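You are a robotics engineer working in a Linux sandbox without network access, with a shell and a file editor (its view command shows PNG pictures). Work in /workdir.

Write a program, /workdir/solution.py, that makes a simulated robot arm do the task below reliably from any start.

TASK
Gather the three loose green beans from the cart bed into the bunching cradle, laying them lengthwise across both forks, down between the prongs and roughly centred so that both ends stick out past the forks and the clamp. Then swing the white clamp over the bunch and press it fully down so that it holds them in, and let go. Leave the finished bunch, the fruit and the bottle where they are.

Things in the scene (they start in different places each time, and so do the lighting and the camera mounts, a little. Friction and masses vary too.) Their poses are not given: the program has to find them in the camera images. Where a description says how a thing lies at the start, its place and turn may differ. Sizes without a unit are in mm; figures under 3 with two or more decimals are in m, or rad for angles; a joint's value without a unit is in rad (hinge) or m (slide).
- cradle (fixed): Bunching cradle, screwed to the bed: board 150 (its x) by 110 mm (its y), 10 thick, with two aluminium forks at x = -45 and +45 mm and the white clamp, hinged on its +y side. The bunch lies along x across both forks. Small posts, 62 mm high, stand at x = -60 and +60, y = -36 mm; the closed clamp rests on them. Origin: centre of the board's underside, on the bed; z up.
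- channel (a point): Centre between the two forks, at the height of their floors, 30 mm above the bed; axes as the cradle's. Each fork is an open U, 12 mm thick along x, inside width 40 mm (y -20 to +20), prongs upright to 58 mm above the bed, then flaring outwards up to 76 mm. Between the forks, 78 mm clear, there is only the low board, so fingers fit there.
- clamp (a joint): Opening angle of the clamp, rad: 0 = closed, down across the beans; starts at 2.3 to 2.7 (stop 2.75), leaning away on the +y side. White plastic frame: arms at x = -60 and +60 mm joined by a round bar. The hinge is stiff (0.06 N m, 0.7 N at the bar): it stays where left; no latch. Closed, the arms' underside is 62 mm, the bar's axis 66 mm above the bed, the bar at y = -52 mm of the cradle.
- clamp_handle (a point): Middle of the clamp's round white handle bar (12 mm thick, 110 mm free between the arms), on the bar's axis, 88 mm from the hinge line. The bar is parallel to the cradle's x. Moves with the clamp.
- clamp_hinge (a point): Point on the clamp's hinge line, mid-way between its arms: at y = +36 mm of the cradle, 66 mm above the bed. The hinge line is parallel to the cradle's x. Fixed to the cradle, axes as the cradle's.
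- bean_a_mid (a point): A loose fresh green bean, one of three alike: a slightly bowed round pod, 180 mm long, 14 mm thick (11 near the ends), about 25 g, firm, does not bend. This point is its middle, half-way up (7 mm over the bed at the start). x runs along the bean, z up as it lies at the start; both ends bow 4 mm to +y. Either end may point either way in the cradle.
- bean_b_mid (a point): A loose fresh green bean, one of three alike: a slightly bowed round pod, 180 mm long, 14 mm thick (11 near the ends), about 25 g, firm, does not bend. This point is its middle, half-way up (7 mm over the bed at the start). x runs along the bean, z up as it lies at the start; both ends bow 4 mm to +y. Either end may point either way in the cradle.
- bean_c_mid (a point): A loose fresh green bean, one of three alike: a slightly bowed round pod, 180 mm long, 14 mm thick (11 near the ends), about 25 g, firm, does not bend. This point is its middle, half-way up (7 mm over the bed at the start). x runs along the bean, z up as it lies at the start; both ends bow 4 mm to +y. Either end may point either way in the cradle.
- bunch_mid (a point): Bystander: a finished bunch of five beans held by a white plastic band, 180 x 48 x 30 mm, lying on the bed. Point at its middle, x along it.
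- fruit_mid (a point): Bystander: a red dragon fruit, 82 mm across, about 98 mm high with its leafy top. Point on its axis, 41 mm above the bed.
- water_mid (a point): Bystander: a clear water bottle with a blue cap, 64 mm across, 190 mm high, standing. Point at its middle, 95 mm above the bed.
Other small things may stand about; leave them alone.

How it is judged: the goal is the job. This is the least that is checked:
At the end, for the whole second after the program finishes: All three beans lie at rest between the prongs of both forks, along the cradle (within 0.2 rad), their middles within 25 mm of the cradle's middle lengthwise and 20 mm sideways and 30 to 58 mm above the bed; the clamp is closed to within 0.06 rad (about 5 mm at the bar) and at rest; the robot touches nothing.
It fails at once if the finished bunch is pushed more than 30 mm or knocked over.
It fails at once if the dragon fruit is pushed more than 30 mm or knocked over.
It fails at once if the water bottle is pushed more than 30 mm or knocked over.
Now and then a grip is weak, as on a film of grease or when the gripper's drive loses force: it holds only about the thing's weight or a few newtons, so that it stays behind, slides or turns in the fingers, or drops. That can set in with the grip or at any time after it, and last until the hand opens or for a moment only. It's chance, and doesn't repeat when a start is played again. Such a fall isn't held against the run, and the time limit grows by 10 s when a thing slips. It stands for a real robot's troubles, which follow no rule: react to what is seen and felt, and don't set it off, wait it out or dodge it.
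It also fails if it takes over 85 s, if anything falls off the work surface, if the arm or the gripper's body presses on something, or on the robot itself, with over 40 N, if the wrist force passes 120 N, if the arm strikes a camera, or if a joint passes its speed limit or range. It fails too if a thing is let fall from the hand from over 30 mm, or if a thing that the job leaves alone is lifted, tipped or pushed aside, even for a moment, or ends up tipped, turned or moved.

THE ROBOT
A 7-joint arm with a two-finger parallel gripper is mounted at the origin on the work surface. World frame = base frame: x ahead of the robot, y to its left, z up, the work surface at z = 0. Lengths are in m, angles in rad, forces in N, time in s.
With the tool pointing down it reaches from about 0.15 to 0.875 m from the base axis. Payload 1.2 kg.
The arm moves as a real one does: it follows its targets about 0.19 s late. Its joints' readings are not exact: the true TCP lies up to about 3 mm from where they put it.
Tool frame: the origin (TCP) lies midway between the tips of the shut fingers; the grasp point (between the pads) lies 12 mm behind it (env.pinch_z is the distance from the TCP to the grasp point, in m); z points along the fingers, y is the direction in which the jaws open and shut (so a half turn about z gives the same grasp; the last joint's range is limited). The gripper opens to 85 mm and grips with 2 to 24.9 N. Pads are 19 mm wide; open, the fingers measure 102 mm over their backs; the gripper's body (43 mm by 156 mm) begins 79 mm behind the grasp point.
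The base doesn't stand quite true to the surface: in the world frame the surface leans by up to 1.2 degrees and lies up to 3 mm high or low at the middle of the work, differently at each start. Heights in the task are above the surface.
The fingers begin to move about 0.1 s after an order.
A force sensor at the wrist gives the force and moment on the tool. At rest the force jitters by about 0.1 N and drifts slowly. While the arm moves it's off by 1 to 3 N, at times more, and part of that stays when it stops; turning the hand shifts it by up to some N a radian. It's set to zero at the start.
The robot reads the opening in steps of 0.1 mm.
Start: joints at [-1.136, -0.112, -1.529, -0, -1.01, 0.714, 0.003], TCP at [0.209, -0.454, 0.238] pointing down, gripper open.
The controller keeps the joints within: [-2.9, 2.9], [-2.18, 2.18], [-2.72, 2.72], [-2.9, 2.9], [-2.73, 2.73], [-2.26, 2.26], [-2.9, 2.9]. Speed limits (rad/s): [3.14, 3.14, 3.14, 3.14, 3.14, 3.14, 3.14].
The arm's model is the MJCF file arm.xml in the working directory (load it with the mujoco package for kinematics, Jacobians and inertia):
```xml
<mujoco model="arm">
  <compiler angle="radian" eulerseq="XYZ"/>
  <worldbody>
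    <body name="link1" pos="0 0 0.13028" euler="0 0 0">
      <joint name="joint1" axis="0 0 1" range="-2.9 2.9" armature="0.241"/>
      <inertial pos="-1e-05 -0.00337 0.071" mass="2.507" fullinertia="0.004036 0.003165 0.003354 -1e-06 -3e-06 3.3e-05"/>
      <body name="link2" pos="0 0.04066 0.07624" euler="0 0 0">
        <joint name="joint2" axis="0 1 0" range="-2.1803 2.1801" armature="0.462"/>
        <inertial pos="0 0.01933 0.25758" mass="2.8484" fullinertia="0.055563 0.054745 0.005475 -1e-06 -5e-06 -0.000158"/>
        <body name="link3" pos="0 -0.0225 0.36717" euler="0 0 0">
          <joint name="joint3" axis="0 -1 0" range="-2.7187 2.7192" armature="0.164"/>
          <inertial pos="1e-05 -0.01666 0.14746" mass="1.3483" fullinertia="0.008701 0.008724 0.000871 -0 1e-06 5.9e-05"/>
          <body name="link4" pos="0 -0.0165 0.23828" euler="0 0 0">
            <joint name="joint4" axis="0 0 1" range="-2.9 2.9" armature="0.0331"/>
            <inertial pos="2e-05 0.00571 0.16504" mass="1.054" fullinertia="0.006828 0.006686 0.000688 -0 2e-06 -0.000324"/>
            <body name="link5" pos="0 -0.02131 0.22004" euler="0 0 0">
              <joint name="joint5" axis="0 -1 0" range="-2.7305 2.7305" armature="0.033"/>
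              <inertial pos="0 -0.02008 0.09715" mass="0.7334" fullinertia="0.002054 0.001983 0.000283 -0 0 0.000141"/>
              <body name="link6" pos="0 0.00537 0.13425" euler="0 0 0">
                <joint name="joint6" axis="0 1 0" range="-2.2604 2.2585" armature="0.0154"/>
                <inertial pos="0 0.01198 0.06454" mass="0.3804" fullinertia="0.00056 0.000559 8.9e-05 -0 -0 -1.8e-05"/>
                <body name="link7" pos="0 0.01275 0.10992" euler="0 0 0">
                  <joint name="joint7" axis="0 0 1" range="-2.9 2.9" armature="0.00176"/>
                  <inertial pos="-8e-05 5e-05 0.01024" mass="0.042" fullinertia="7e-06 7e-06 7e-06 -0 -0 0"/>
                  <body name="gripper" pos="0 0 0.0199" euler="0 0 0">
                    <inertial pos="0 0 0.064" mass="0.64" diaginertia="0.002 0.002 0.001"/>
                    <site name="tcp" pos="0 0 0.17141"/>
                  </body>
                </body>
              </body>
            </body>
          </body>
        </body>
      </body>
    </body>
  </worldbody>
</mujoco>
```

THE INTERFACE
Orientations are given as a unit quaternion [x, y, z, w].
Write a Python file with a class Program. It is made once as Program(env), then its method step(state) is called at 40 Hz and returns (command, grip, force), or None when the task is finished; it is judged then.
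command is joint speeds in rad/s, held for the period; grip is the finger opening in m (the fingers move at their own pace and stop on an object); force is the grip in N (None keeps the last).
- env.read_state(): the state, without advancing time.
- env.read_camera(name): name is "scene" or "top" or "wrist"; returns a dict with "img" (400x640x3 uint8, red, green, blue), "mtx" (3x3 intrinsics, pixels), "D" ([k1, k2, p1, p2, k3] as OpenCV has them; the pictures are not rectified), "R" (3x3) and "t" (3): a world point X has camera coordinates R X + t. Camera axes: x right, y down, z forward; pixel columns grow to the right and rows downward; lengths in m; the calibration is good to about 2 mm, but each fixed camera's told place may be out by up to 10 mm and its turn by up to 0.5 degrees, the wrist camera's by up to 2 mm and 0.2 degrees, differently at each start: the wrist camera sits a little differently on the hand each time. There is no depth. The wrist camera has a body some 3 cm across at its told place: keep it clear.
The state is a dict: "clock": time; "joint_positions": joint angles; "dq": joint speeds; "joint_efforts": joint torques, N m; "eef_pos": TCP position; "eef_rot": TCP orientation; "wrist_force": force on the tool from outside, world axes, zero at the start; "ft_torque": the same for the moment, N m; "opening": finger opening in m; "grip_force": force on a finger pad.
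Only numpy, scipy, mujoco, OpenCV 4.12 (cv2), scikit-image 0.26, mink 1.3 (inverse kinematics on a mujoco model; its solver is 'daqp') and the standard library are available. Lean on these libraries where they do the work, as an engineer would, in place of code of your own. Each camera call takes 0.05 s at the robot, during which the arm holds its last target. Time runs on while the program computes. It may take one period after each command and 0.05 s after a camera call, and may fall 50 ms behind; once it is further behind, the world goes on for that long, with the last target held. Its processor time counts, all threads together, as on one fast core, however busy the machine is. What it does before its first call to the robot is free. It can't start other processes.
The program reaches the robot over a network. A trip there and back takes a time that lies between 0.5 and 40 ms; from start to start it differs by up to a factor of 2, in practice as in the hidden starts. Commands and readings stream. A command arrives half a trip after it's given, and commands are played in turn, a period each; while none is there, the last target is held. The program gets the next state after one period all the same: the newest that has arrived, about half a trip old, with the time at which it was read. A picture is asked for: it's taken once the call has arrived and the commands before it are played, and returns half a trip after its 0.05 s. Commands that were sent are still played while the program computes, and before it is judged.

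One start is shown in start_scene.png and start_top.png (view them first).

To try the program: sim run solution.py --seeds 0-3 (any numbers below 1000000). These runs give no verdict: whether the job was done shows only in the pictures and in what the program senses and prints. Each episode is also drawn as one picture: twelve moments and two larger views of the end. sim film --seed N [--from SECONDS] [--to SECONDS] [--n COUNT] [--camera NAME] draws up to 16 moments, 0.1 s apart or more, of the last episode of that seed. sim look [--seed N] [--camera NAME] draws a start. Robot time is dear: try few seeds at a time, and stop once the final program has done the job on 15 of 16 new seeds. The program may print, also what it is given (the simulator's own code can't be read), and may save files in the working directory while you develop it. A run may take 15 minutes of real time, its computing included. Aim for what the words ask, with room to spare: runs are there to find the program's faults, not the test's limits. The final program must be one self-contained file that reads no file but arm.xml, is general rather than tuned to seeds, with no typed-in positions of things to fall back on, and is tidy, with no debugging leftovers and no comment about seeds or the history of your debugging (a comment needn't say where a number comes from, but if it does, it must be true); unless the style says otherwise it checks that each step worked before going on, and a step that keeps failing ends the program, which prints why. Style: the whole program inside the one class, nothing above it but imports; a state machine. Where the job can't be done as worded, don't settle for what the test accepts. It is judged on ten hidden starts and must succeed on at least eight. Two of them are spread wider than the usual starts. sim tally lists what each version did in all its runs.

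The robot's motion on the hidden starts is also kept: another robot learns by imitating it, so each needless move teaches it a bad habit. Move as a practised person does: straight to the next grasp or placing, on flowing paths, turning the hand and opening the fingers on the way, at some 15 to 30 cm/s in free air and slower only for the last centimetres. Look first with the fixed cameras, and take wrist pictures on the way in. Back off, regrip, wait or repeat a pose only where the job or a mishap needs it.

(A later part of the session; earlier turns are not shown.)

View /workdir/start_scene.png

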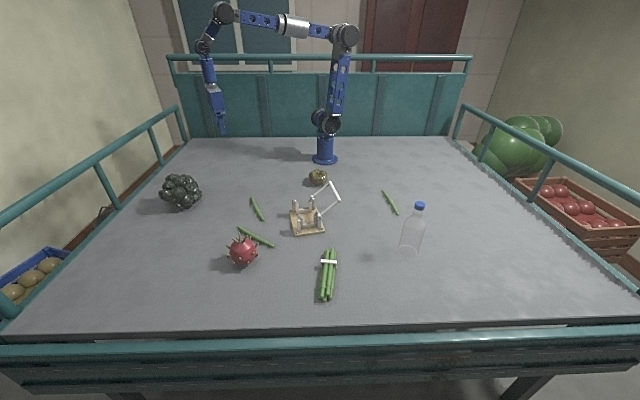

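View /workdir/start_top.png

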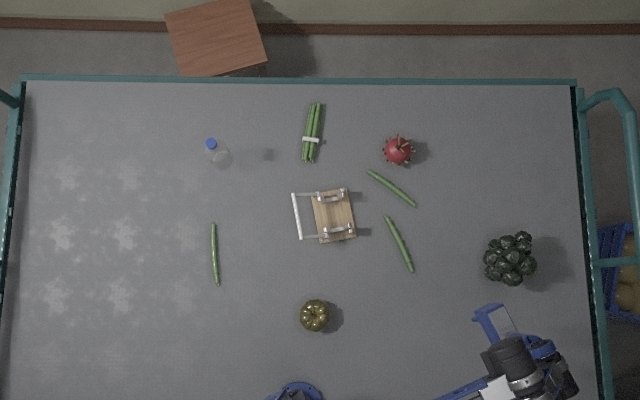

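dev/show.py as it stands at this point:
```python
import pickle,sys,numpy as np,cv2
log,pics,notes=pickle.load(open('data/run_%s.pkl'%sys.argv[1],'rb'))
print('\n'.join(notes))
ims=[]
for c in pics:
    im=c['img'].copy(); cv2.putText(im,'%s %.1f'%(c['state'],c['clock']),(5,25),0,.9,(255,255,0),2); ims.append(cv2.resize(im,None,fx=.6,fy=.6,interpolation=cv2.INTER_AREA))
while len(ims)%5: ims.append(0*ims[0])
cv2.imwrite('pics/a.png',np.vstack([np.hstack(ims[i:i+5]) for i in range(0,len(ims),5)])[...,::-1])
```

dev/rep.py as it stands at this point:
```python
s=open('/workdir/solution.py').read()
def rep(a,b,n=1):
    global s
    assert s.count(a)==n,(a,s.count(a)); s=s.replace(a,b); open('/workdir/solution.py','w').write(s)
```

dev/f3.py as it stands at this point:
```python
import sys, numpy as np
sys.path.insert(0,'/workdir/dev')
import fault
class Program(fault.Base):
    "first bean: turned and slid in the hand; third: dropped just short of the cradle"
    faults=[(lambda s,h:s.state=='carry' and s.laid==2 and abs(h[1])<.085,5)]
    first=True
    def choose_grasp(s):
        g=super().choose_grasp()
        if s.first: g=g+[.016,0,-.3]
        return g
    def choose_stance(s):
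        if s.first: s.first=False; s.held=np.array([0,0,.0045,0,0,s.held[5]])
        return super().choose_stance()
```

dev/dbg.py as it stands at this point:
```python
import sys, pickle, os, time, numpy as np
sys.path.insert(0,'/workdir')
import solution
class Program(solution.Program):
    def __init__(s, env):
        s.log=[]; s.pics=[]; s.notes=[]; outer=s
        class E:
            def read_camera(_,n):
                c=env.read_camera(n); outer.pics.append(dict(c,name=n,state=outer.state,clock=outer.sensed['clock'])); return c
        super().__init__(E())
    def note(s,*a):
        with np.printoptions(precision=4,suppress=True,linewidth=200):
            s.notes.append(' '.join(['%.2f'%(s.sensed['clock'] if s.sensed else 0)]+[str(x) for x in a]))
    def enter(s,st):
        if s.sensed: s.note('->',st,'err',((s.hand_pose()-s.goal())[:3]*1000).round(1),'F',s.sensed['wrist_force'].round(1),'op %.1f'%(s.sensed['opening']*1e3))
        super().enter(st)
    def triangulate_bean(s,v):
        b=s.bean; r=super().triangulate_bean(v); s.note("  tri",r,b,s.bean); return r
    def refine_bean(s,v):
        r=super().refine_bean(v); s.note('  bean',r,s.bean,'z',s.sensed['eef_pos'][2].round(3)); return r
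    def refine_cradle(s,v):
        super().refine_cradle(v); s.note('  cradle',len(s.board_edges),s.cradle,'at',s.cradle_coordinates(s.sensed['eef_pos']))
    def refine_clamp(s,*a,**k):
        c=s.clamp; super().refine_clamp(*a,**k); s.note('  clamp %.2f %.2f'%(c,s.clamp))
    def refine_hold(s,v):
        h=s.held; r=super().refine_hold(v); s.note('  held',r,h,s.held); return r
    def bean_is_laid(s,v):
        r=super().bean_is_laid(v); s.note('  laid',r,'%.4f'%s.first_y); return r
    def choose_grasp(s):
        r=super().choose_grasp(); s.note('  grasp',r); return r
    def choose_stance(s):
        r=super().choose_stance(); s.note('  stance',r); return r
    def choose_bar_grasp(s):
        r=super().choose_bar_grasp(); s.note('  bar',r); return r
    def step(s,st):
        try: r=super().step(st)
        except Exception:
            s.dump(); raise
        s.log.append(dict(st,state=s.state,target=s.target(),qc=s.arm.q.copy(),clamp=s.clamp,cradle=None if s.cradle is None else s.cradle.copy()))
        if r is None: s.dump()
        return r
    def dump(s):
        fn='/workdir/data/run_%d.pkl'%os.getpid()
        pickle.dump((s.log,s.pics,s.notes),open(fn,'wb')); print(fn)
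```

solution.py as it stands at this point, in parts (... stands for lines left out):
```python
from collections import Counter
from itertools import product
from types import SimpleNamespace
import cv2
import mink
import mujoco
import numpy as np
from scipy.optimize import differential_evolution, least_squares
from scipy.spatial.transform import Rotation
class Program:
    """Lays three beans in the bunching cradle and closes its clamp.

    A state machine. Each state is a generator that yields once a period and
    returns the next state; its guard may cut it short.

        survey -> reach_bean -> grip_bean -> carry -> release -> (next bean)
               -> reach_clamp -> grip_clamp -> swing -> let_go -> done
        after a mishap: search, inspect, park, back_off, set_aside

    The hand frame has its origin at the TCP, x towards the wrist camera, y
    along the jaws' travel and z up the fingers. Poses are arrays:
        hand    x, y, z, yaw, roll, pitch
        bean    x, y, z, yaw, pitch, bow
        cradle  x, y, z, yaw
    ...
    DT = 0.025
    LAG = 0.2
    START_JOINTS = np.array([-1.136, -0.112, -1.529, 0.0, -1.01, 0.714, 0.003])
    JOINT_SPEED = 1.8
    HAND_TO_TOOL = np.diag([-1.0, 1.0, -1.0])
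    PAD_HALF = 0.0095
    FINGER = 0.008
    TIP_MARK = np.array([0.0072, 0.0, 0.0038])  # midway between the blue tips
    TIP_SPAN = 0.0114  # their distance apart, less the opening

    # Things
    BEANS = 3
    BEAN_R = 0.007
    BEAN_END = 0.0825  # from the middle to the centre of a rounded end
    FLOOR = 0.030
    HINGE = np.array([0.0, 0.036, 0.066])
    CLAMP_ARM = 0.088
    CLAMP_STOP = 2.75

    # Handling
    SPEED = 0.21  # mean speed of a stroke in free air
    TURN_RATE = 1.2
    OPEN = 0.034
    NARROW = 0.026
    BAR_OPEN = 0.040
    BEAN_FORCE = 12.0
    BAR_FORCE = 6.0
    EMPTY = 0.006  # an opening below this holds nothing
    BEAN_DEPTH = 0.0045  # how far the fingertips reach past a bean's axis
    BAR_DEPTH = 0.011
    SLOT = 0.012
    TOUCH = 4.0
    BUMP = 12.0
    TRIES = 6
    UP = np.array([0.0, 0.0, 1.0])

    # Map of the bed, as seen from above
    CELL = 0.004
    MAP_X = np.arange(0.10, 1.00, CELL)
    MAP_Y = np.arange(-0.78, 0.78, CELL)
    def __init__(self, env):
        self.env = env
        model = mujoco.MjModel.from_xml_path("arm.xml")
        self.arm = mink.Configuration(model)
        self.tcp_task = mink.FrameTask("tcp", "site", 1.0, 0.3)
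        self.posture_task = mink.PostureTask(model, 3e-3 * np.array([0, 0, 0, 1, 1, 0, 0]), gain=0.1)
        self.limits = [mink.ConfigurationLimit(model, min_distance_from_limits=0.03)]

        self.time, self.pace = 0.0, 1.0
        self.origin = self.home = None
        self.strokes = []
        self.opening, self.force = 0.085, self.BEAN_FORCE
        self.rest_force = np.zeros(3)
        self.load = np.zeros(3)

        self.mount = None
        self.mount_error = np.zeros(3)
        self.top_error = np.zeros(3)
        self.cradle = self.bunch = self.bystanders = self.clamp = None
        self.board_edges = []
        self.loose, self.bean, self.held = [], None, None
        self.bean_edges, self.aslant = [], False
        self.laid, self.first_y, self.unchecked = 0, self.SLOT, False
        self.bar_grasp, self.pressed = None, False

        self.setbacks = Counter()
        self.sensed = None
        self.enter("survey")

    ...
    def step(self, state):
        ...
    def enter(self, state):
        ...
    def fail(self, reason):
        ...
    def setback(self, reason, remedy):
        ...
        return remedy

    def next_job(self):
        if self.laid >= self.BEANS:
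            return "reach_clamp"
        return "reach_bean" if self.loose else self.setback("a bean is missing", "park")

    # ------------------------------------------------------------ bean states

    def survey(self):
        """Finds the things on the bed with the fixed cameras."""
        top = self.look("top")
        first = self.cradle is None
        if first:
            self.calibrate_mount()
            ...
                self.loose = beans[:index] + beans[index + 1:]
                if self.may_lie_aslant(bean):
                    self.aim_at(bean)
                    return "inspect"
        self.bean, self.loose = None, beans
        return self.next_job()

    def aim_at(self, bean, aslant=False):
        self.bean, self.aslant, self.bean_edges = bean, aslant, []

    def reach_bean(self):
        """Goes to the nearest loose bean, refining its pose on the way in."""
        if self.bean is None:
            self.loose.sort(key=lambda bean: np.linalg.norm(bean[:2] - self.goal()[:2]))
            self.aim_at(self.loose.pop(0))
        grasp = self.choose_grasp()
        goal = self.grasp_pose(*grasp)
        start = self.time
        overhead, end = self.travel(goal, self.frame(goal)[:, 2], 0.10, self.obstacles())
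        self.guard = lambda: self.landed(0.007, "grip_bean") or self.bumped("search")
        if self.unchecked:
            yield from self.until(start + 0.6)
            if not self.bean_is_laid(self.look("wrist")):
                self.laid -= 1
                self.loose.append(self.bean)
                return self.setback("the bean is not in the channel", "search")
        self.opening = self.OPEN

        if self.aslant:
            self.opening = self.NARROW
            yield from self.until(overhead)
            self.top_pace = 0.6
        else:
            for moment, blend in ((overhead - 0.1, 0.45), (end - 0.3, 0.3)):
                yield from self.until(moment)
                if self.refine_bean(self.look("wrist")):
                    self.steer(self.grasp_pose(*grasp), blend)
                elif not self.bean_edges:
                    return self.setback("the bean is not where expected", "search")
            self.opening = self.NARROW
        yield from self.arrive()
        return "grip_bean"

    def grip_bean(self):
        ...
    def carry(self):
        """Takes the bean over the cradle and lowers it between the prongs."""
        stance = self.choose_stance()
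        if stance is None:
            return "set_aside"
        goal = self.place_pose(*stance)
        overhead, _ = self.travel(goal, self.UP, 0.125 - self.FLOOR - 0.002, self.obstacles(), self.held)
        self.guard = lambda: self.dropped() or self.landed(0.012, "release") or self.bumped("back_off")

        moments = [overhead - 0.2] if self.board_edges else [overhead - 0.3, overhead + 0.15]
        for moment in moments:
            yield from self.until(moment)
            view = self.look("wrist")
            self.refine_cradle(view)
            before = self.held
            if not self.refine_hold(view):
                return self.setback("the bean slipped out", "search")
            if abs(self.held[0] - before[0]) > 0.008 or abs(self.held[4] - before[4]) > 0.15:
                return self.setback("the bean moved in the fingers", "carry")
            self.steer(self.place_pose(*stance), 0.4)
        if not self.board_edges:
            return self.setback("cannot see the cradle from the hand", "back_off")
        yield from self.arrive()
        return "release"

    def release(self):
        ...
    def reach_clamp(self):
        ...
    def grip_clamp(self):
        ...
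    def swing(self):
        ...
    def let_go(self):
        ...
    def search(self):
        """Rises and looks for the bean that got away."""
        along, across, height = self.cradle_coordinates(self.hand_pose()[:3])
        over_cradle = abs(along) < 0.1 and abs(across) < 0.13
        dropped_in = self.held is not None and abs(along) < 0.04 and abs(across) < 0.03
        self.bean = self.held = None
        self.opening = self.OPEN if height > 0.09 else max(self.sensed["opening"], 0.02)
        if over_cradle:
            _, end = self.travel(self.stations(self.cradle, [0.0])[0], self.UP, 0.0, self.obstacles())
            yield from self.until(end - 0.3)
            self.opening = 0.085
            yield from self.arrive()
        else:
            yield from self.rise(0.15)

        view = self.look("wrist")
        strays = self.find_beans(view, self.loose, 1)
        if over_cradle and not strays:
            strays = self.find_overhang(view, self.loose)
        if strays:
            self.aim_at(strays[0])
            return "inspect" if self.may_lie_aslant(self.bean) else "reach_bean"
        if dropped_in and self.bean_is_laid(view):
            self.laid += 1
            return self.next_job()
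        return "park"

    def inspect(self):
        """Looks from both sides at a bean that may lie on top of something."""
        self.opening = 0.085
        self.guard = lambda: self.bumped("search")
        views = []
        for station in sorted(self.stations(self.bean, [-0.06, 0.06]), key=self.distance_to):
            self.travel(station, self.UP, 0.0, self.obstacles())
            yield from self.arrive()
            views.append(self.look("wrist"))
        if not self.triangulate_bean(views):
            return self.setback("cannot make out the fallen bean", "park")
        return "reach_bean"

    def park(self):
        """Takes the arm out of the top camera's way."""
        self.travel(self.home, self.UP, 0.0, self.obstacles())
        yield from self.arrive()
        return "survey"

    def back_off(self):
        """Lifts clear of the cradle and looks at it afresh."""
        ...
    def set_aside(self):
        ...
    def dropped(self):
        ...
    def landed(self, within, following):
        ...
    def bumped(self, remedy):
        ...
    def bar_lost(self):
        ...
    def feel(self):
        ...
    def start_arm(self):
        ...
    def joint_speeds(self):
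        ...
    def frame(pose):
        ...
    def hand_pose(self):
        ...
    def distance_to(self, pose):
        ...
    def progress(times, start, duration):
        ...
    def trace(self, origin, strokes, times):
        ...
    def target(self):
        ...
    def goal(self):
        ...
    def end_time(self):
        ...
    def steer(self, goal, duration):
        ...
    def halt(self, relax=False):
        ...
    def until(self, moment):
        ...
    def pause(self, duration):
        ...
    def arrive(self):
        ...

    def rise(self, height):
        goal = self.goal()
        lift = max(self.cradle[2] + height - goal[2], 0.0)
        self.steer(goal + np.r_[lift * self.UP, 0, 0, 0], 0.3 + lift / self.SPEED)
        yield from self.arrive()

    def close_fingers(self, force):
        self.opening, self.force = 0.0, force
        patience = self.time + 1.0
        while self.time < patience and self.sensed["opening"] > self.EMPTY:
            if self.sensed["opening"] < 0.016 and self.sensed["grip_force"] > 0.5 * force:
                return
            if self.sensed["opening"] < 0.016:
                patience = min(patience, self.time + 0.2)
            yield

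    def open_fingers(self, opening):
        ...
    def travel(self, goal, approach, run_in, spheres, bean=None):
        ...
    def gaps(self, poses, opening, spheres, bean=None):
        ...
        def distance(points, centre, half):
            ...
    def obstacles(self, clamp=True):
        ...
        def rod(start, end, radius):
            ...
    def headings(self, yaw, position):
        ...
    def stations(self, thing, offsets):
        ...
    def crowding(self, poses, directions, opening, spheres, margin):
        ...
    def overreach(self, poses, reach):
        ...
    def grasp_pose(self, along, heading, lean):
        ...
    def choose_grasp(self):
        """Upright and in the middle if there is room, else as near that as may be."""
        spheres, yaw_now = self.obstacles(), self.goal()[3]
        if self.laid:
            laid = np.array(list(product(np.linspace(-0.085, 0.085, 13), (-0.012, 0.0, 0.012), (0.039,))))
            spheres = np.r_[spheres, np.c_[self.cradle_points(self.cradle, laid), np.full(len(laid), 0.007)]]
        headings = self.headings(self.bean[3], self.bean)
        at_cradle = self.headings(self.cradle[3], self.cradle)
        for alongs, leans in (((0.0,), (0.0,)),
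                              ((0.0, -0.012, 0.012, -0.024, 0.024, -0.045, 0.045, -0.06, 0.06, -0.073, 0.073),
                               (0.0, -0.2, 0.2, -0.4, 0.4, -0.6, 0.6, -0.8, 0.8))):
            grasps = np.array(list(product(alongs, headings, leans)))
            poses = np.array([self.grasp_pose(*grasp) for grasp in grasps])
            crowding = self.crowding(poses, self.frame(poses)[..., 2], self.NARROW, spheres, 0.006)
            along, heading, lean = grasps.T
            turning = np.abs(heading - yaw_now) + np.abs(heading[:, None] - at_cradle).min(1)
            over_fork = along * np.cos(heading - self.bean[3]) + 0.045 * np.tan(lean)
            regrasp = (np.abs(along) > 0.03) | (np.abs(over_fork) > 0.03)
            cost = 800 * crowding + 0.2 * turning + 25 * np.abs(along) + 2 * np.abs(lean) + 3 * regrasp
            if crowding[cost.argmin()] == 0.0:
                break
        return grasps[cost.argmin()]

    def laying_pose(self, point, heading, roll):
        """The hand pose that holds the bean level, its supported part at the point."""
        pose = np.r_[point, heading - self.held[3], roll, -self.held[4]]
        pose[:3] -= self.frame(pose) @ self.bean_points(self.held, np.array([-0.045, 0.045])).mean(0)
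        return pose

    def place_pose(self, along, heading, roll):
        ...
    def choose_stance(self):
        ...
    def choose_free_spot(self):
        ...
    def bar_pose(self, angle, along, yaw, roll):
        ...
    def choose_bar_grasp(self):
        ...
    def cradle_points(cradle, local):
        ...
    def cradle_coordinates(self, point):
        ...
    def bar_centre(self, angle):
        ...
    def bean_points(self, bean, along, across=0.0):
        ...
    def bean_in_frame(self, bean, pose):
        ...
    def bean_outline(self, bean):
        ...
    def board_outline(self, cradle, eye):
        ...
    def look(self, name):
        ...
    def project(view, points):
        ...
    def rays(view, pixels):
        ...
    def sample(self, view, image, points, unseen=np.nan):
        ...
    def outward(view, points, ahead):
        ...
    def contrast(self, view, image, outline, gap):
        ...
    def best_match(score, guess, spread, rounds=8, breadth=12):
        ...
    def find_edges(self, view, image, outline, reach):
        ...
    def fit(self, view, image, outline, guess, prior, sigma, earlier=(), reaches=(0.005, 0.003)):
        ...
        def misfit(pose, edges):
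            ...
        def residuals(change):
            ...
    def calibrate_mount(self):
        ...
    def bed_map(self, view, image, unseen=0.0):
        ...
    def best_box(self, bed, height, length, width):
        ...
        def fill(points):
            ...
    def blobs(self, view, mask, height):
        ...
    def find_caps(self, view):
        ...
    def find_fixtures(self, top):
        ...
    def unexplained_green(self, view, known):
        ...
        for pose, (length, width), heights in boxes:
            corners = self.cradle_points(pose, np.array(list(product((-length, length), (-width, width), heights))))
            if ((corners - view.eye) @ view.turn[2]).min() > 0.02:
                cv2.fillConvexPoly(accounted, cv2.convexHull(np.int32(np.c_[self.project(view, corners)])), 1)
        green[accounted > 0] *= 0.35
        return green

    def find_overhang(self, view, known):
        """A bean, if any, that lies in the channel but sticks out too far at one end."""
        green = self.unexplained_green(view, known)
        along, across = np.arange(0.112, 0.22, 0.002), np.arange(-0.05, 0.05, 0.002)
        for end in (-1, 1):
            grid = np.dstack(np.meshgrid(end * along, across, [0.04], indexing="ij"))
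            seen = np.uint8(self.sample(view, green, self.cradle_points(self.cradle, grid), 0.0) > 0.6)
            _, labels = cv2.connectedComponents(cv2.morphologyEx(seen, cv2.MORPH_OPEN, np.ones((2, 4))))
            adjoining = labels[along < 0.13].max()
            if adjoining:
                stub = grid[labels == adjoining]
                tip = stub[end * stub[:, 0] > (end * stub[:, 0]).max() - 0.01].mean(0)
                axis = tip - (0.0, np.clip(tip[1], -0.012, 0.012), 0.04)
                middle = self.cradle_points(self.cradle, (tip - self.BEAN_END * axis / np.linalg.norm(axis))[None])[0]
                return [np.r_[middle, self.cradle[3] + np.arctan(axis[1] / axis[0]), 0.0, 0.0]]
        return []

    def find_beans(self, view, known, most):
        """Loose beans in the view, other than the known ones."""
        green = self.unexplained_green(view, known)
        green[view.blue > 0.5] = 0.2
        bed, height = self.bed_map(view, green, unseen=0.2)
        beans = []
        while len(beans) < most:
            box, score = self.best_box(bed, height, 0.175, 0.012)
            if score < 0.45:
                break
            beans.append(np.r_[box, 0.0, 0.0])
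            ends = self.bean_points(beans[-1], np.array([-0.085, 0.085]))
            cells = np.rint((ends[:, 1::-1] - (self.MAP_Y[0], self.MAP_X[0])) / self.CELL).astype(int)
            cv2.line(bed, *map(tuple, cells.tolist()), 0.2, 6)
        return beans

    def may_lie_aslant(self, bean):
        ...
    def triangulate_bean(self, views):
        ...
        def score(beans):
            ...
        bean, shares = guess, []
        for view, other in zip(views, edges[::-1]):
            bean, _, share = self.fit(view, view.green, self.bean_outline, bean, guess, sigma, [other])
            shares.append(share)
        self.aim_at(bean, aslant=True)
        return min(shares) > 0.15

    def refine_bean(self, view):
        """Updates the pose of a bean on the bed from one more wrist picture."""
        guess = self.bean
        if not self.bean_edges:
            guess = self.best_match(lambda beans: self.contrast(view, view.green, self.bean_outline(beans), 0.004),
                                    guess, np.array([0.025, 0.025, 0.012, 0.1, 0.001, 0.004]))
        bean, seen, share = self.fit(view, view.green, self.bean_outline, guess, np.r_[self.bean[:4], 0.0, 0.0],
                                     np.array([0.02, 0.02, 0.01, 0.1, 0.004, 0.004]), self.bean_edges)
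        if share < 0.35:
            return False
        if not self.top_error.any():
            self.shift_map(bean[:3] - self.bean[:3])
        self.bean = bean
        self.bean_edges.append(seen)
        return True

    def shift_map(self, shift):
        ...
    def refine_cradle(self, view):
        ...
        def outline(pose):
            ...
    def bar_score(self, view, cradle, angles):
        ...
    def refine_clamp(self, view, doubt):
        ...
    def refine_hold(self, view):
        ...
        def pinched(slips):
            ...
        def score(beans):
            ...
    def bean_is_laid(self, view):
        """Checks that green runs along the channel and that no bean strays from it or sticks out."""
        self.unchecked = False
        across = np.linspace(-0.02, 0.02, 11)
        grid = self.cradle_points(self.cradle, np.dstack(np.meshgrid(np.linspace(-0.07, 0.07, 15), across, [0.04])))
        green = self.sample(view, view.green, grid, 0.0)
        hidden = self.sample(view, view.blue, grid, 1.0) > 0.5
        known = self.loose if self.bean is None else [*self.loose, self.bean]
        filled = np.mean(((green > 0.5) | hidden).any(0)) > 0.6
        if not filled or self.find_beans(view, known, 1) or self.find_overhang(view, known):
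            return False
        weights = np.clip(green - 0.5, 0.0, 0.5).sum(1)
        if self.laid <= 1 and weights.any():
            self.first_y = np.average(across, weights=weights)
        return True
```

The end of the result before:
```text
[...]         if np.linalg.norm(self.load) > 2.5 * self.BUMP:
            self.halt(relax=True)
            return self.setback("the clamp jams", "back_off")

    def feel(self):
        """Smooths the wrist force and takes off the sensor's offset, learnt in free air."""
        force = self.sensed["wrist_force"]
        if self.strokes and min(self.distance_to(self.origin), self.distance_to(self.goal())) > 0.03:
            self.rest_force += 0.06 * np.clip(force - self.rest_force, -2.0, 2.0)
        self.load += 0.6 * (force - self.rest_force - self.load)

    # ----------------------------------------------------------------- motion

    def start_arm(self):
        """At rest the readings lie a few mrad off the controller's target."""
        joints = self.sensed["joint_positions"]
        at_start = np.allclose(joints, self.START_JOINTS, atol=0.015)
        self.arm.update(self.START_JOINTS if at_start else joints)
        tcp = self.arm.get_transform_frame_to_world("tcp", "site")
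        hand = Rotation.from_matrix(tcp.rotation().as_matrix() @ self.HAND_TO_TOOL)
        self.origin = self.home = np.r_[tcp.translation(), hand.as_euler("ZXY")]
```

```bash
cd /workdir; python dev/show.py 32499 | cut -c1-150 | grep -E "held|tri|grasp|stance|FAULT"|head -30; cp pics/a.png pics/c.png; echo; python dev/show.py 32502 | cut -c1-150| grep -E "held|tri|grasp|stance|FAULT"; python - <<'E'
import cv2,numpy as np
a=cv2.imread('/workdir/pics/c.png')[480:960]; b=cv2.imread('/workdir/pics/a.png')[480:]
c=cv2.resize(cv2.imread('/workdir/pics/film_28_2.png')[675:],(1920,730))
cv2.imwrite('/workdir/pics/a.png',np.vstack([a,b,c]))
E
```

View /workdir/pics/a.png

```text
0.00   grasp [ 0.     -1.3744  0.    ]
3.23   stance [0.     0.2283 0.    ]
4.88   held True [0.     0.     0.0045 0.     0.     0.0038] [-0.0166  0.0001  0.0052 -0.0034  0.0799  0.0037]
4.88   stance [0.     0.2012 0.    ]
5.21   held True [-0.0166  0.0001  0.0052 -0.0034  0.0799  0.0037] [-0.0167  0.0001  0.0048 -0.0039  0.0837  0.0037]
6.62   grasp [0.     0.3272 0.    ]
9.46   stance [0.     0.1997 0.    ]
10.73   held True [ 0.0006  0.      0.0055  0.     -0.0009 -0.0038] [ 0.0005  0.0002  0.0045 -0.003   0.0007 -0.0036]
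11.93   grasp [0.    1.309 0.   ]
15.87   stance [0.     0.1989 0.    ]
17.94 FAULT [-0.0195  0.0842  0.132 ]
18.17   held True [ 0.0005  0.      0.0055  0.     -0.0003  0.0038] [ 0.0327 -0.0004 -0.0396  0.0112  0.9087  0.0041]
18.17   stance None
21.62   tri True [0.5233 0.0204 0.0396 0.197  0.     0.    ] [ 0.5114  0.0191  0.0644  0.2147 -0.4563 -0.002 ]
21.62   grasp [0.024  0.2147 0.    ]
27.62   tri True [0.5231 0.0206 0.0396 0.197  0.     0.    ] [ 0.5096  0.0188  0.0641  0.214  -0.4768 -0.0022]
27.62   grasp [-0.024  0.214  0.4  ]
33.47   tri True [0.5233 0.0204 0.0396 0.197  0.     0.    ] [ 0.5102  0.0186  0.0646  0.2119 -0.4747 -0.0019]
33.47   grasp [-0.012   0.2119  0.    ]
39.57   tri True [0.5231 0.0206 0.0396 0.197  0.     0.    ] [ 0.5099  0.0099  0.0732  0.0318 -0.5605 -0.0054]
39.57   grasp [-0.024   0.0318  0.    ]
45.77   tri True [0.5233 0.0204 0.0396 0.197  0.     0.    ] [ 0.5099  0.0191  0.0636  0.2123 -0.4718 -0.0021]
45.77   grasp [-0.024   0.2123  0.4   ]
51.66   tri True [0.5231 0.0206 0.0396 0.197  0.     0.    ] [ 0.511   0.0189  0.0651  0.2111 -0.4676 -0.002 ]
51.66   grasp [-0.012   0.2111 -0.2   ]

0.00   grasp [ 0.     -0.7199  0.    ]
2.93   stance [ 0.     -0.1633  0.12  ]
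5.03   held True [ 0.      0.      0.0045  0.      0.     -0.0039] [-0.0168  0.0002  0.0061 -0.0013  0.1605 -0.0034]
5.03   stance [ 0.     -0.1558  0.12  ]
5.33   held True [-0.0168  0.0002  0.0061 -0.0013  0.1605 -0.0034] [-0.0171  0.0002  0.0053 -0.0037  0.1627 -0.0031]
6.59   grasp [0. 0. 0.]
9.13   stance [ 0.    -0.156  0.   ]
10.18   held True [ 0.0006  0.      0.0052  0.     -0.0008  0.0038] [ 0.0003  0.0001  0.0041 -0.     -0.0016  0.0039]
11.37   grasp [ 0.    -0.589  0.   ]
15.38   stance [ 0.    -0.156  0.   ]
17.58 FAULT [-0.0484  0.0806  0.1826]
17.83   held True [ 0.0003  0.      0.0056  0.     -0.0004  0.0038] [-0.024  -0.001  -0.0267  0.0002 -0.8081  0.0049]
17.83   stance None
21.10   tri True [ 0.6235 -0.0396  0.0381 -0.1562  0.      0.    ] [ 0.634  -0.0275  0.041  -0.0529  0.0446 -0.0077]
21.10   grasp [-0.073  -0.0529 -0.8   ]
23.70   stance None
25.80   grasp [ 0.     -0.0529  0.    ]
28.19   stance [ 0.     -0.1562  0.    ]
29.14   held True [ 0.      0.      0.0046  0.     -0.0001 -0.0034] [-0.0004  0.0002  0.0036 -0.0022 -0.0004 -0.0033]
```

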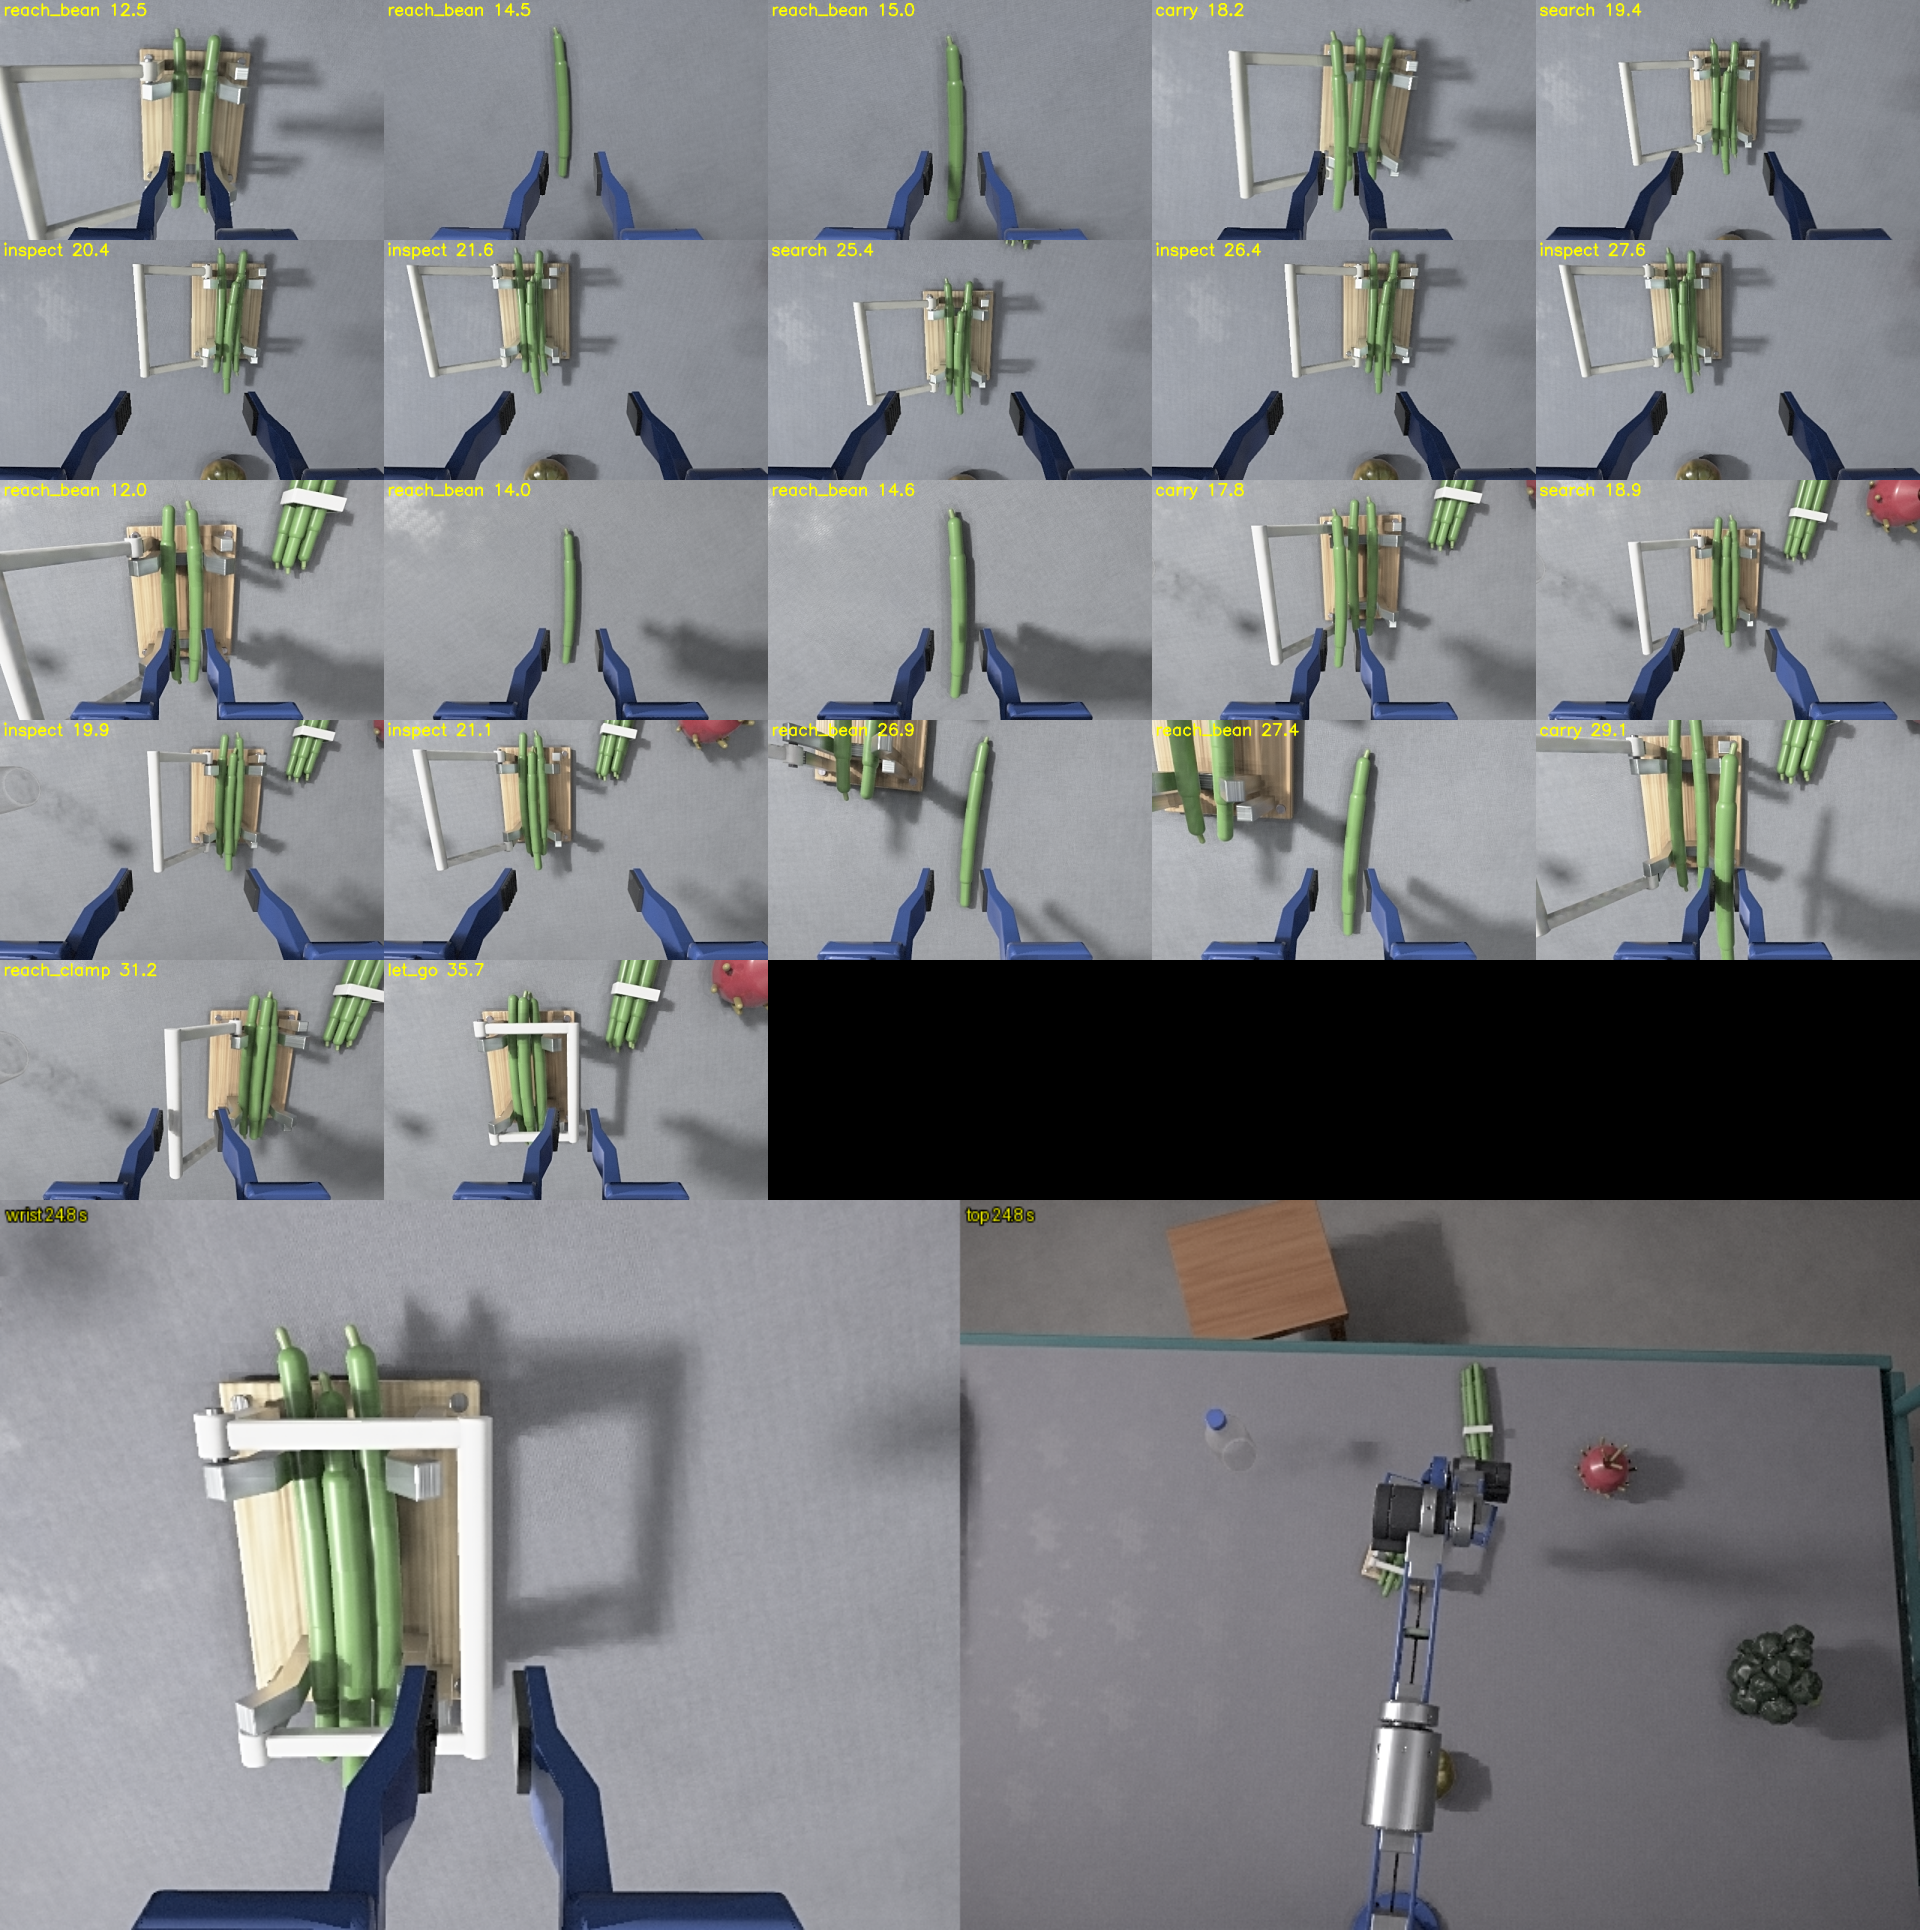

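```bash
cd /workdir; python - <<'E'
import sys; sys.path.insert(0,'dev')
from rep import rep
import rep as R
def between(a,b): s=R.s; i=s.index(a); return s[i:s.index(b,i)] if b else s[i:]
rep(between('    def find_overhang','    def find_beans'),'''    def find_overhang(self, view, known):
        """Where a bean's end seems to be, in the cradle's frame, if it sticks out too far."""
        green = self.unexplained_green(view, known)
        along, across = np.arange(0.112, 0.22, 0.002), np.arange(-0.06, 0.06, 0.002)
        for end in (-1, 1):
            grid = np.dstack(np.meshgrid(end * along, across, [self.BUNCH_HEIGHT], indexing="ij"))
            seen = np.uint8(self.sample(view, green, self.cradle_points(self.cradle, grid), 0.0) > 0.6)
            _, labels = cv2.connectedComponents(cv2.morphologyEx(seen, cv2.MORPH_OPEN, np.ones((2, 4))))
            adjoining = labels[along < 0.13].max()
            if adjoining:
                stub = grid[labels == adjoining]
                return stub[end * stub[:, 0] > (end * stub[:, 0]).max() - 0.011].mean(0)
        return None

''')
rep("    FLOOR = 0.030\n","    FLOOR = 0.030\n    FORK = 0.045\n    BUNCH_HEIGHT = 0.04  # of the beans' axes in the channel, about\n")
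rep("across, [0.04])))","across,\n                                                                     [self.BUNCH_HEIGHT])))")
rep('''        grid = self.cradle_points(self.cradle, np.dstack(np.meshgrid(np.linspace(-0.07, 0.07, 15), across,
                                                                     [self.BUNCH_HEIGHT])))
''','''        grid = np.dstack(np.meshgrid(np.linspace(-0.07, 0.07, 15), across, [self.BUNCH_HEIGHT]))
        grid = self.cradle_points(self.cradle, grid)
''')
rep("or self.find_overhang(view, known):","or self.find_overhang(view, known) is not None:")
rep(between('        strays = self.find_beans(view, self.loose, 1)','        if dropped_in and'),'''        for stray in self.find_beans(view, self.loose, 1):
            self.aim_at(stray)
            return "inspect" if self.may_lie_aslant(stray) else "reach_bean"
        self.overhang = self.find_overhang(view, self.loose) if over_cradle else None
        if self.overhang is not None:
            return "inspect_overhang"
''')
rep(between('    def inspect(self)','    def park'),'''    def inspect(self):
        """Locates a bean that may lie on top of something."""
        views = yield from self.look_from_both_sides(self.bean)
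        if not self.triangulate_bean(views):
            return self.setback("cannot make out the fallen bean", "park")
        return "reach_bean"

    def inspect_overhang(self):
        """Locates the end of a bean that lies off centre in the channel, to lift it out by."""
        middle = self.cradle_points(self.cradle, 0.4 * self.overhang[None])[0]
        views = yield from self.look_from_both_sides(np.r_[middle, self.cradle[3]])
        if not self.triangulate_overhang(views):
            return self.setback("cannot make out the bean's end", "park")
        return "reach_bean"

''')
rep('''    def close_fingers(self''','''    def look_from_both_sides(self, thing):
        self.opening = 0.085
        self.guard = lambda: self.bumped("search")
        views = []
        for station in sorted(self.stations(thing, [-0.06, 0.06]), key=self.distance_to):
            self.travel(station, self.UP, 0.0, self.obstacles())
            yield from self.arrive()
            views.append(self.look("wrist"))
        return views

    def close_fingers(self''')
rep('''    def refine_bean(self, view):''','''    def triangulate_overhang(self, views):
        """The bean runs from its end, where the two lines of sight cross, through the nearer fork."""
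        seen = [(self.cradle_coordinates(view.eye), end) for view in views
                if (end := self.find_overhang(view, self.loose)) is not None]
        if not seen:
            return False
        end = seen[0][1]
        if len(seen) == 2:
            (eye_a, end_a), (eye_b, end_b) = seen
            depth_a, depth_b = np.linalg.lstsq(np.c_[end_a - eye_a, eye_b - end_b], eye_b - eye_a, rcond=None)[0]
            end = (eye_a + depth_a * (end_a - eye_a) + eye_b + depth_b * (end_b - eye_b)) / 2
        end[2] = np.clip(end[2] - 0.003, self.BEAN_R, 0.06)  # aim low: there is room under it
        axis = end - (np.copysign(self.FORK, end[0]), np.clip(end[1], -self.SLOT, self.SLOT), self.BUNCH_HEIGHT)
        axis /= np.linalg.norm(axis)
        middle = self.cradle_points(self.cradle, (end - self.BEAN_END * axis)[None])[0]
        self.aim_at(np.r_[middle, self.cradle[3] + np.arctan2(axis[1], axis[0]), -np.arcsin(axis[2]), 0.0],
                    aslant=True, holds=(self.BEAN_END - 0.006,))
        return True

    def refine_bean(self, view):''')
rep('''    def aim_at(self, bean, aslant=False):
        self.bean, self.aslant, self.bean_edges = bean, aslant, []

''','')
rep('''    # ------------------------------------------------------------ bean states
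''','''    def aim_at(self, bean, aslant=False, holds=HOLDS):
        self.bean, self.aslant, self.holds, self.bean_edges = bean, aslant, holds, []

    # ------------------------------------------------------------ bean states
''')
rep("    TOUCH = 4.0\n","    HOLDS = (0.0, -0.012, 0.012, -0.024, 0.024, -0.045, 0.045, -0.06, 0.06, -0.073, 0.073)\n    LEANS = (0.0, -0.2, 0.2, -0.4, 0.4, -0.6, 0.6, -0.8, 0.8)\n    TOUCH = 4.0\n")
rep(between("        for alongs, leans in (((0.0,)","            grasps = np.array(list(product(alongs"),'''        for alongs, leans in ((self.holds[:1], self.LEANS[:1]), (self.holds, self.LEANS)):
''')
rep("self.bean_edges, self.aslant = [], False","self.bean_edges, self.aslant, self.holds, self.overhang = [], False, self.HOLDS, None")
rep("search, inspect, park,","search, inspect, inspect_overhang, park,")
rep("np.array([-0.045, 0.045])","np.array([-self.FORK, self.FORK])")
rep("self.UP, 0.125 - self.FLOOR - 0.002,","self.UP, 0.093,")
rep('''        self.opening = self.OPEN

        if self.aslant:
            self.opening = self.NARROW
            yield from self.until(overhead)
            self.top_pace = 0.6
        else:
''','''
        if self.aslant:
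            self.opening = self.NARROW
            yield from self.until(overhead)
            self.top_pace = 0.6
        else:
            self.opening = self.OPEN
''')
rep('''        self.opening = self.OPEN if height > 0.09 else max(self.sensed["opening"], 0.02)
''','''        self.opening = self.OPEN if height > 0.09 else max(self.sensed["opening"] + 0.004, 0.02)
''')
E
sed -i 's/    def refine_bean(s,v):/    def triangulate_overhang(s,v):\n        r=super().triangulate_overhang(v); s.note("  tri-o",r,s.overhang,s.bean); return r\n    def refine_bean(s,v):/' dev/dbg.py
sim run dev/f3.py --seeds 8,5
```

```text
seed 8: ran (37.02 s, 0.06 s of it while the program computed)
  peaks (forces smoothed over 0.04 s; joint_speed as a share of its limit): {'wrist_N': 10.62, 'joint_speed': 0.35}
  printed:
    4.9 s, carry: the bean moved in the fingers
    18.1 s, carry: the bean moved in the fingers
    18.4 s, set_aside: the bean slipped out
    Bunch clamped after 35.6 s.
    /workdir/data/run_6857.pkl
seed 5: ran (37.03 s, 0.07 s of it while the program computed)
  peaks (forces smoothed over 0.04 s; joint_speed as a share of its limit): {'wrist_N': 10.46, 'joint_speed': 0.51}
  printed:
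    5.1 s, carry: the bean moved in the fingers
    17.9 s, carry: the bean moved in the fingers
    18.0 s, set_aside: the bean slipped out
    23.7 s, set_aside: the bean slipped out
    Bunch clamped after 35.6 s.
    /workdir/data/run_6858.pkl
seed 5 drawn, picture: /workdir/pics/film_30_5.png
seed 8 drawn, picture: /workdir/pics/film_30_8.png
2 run
```

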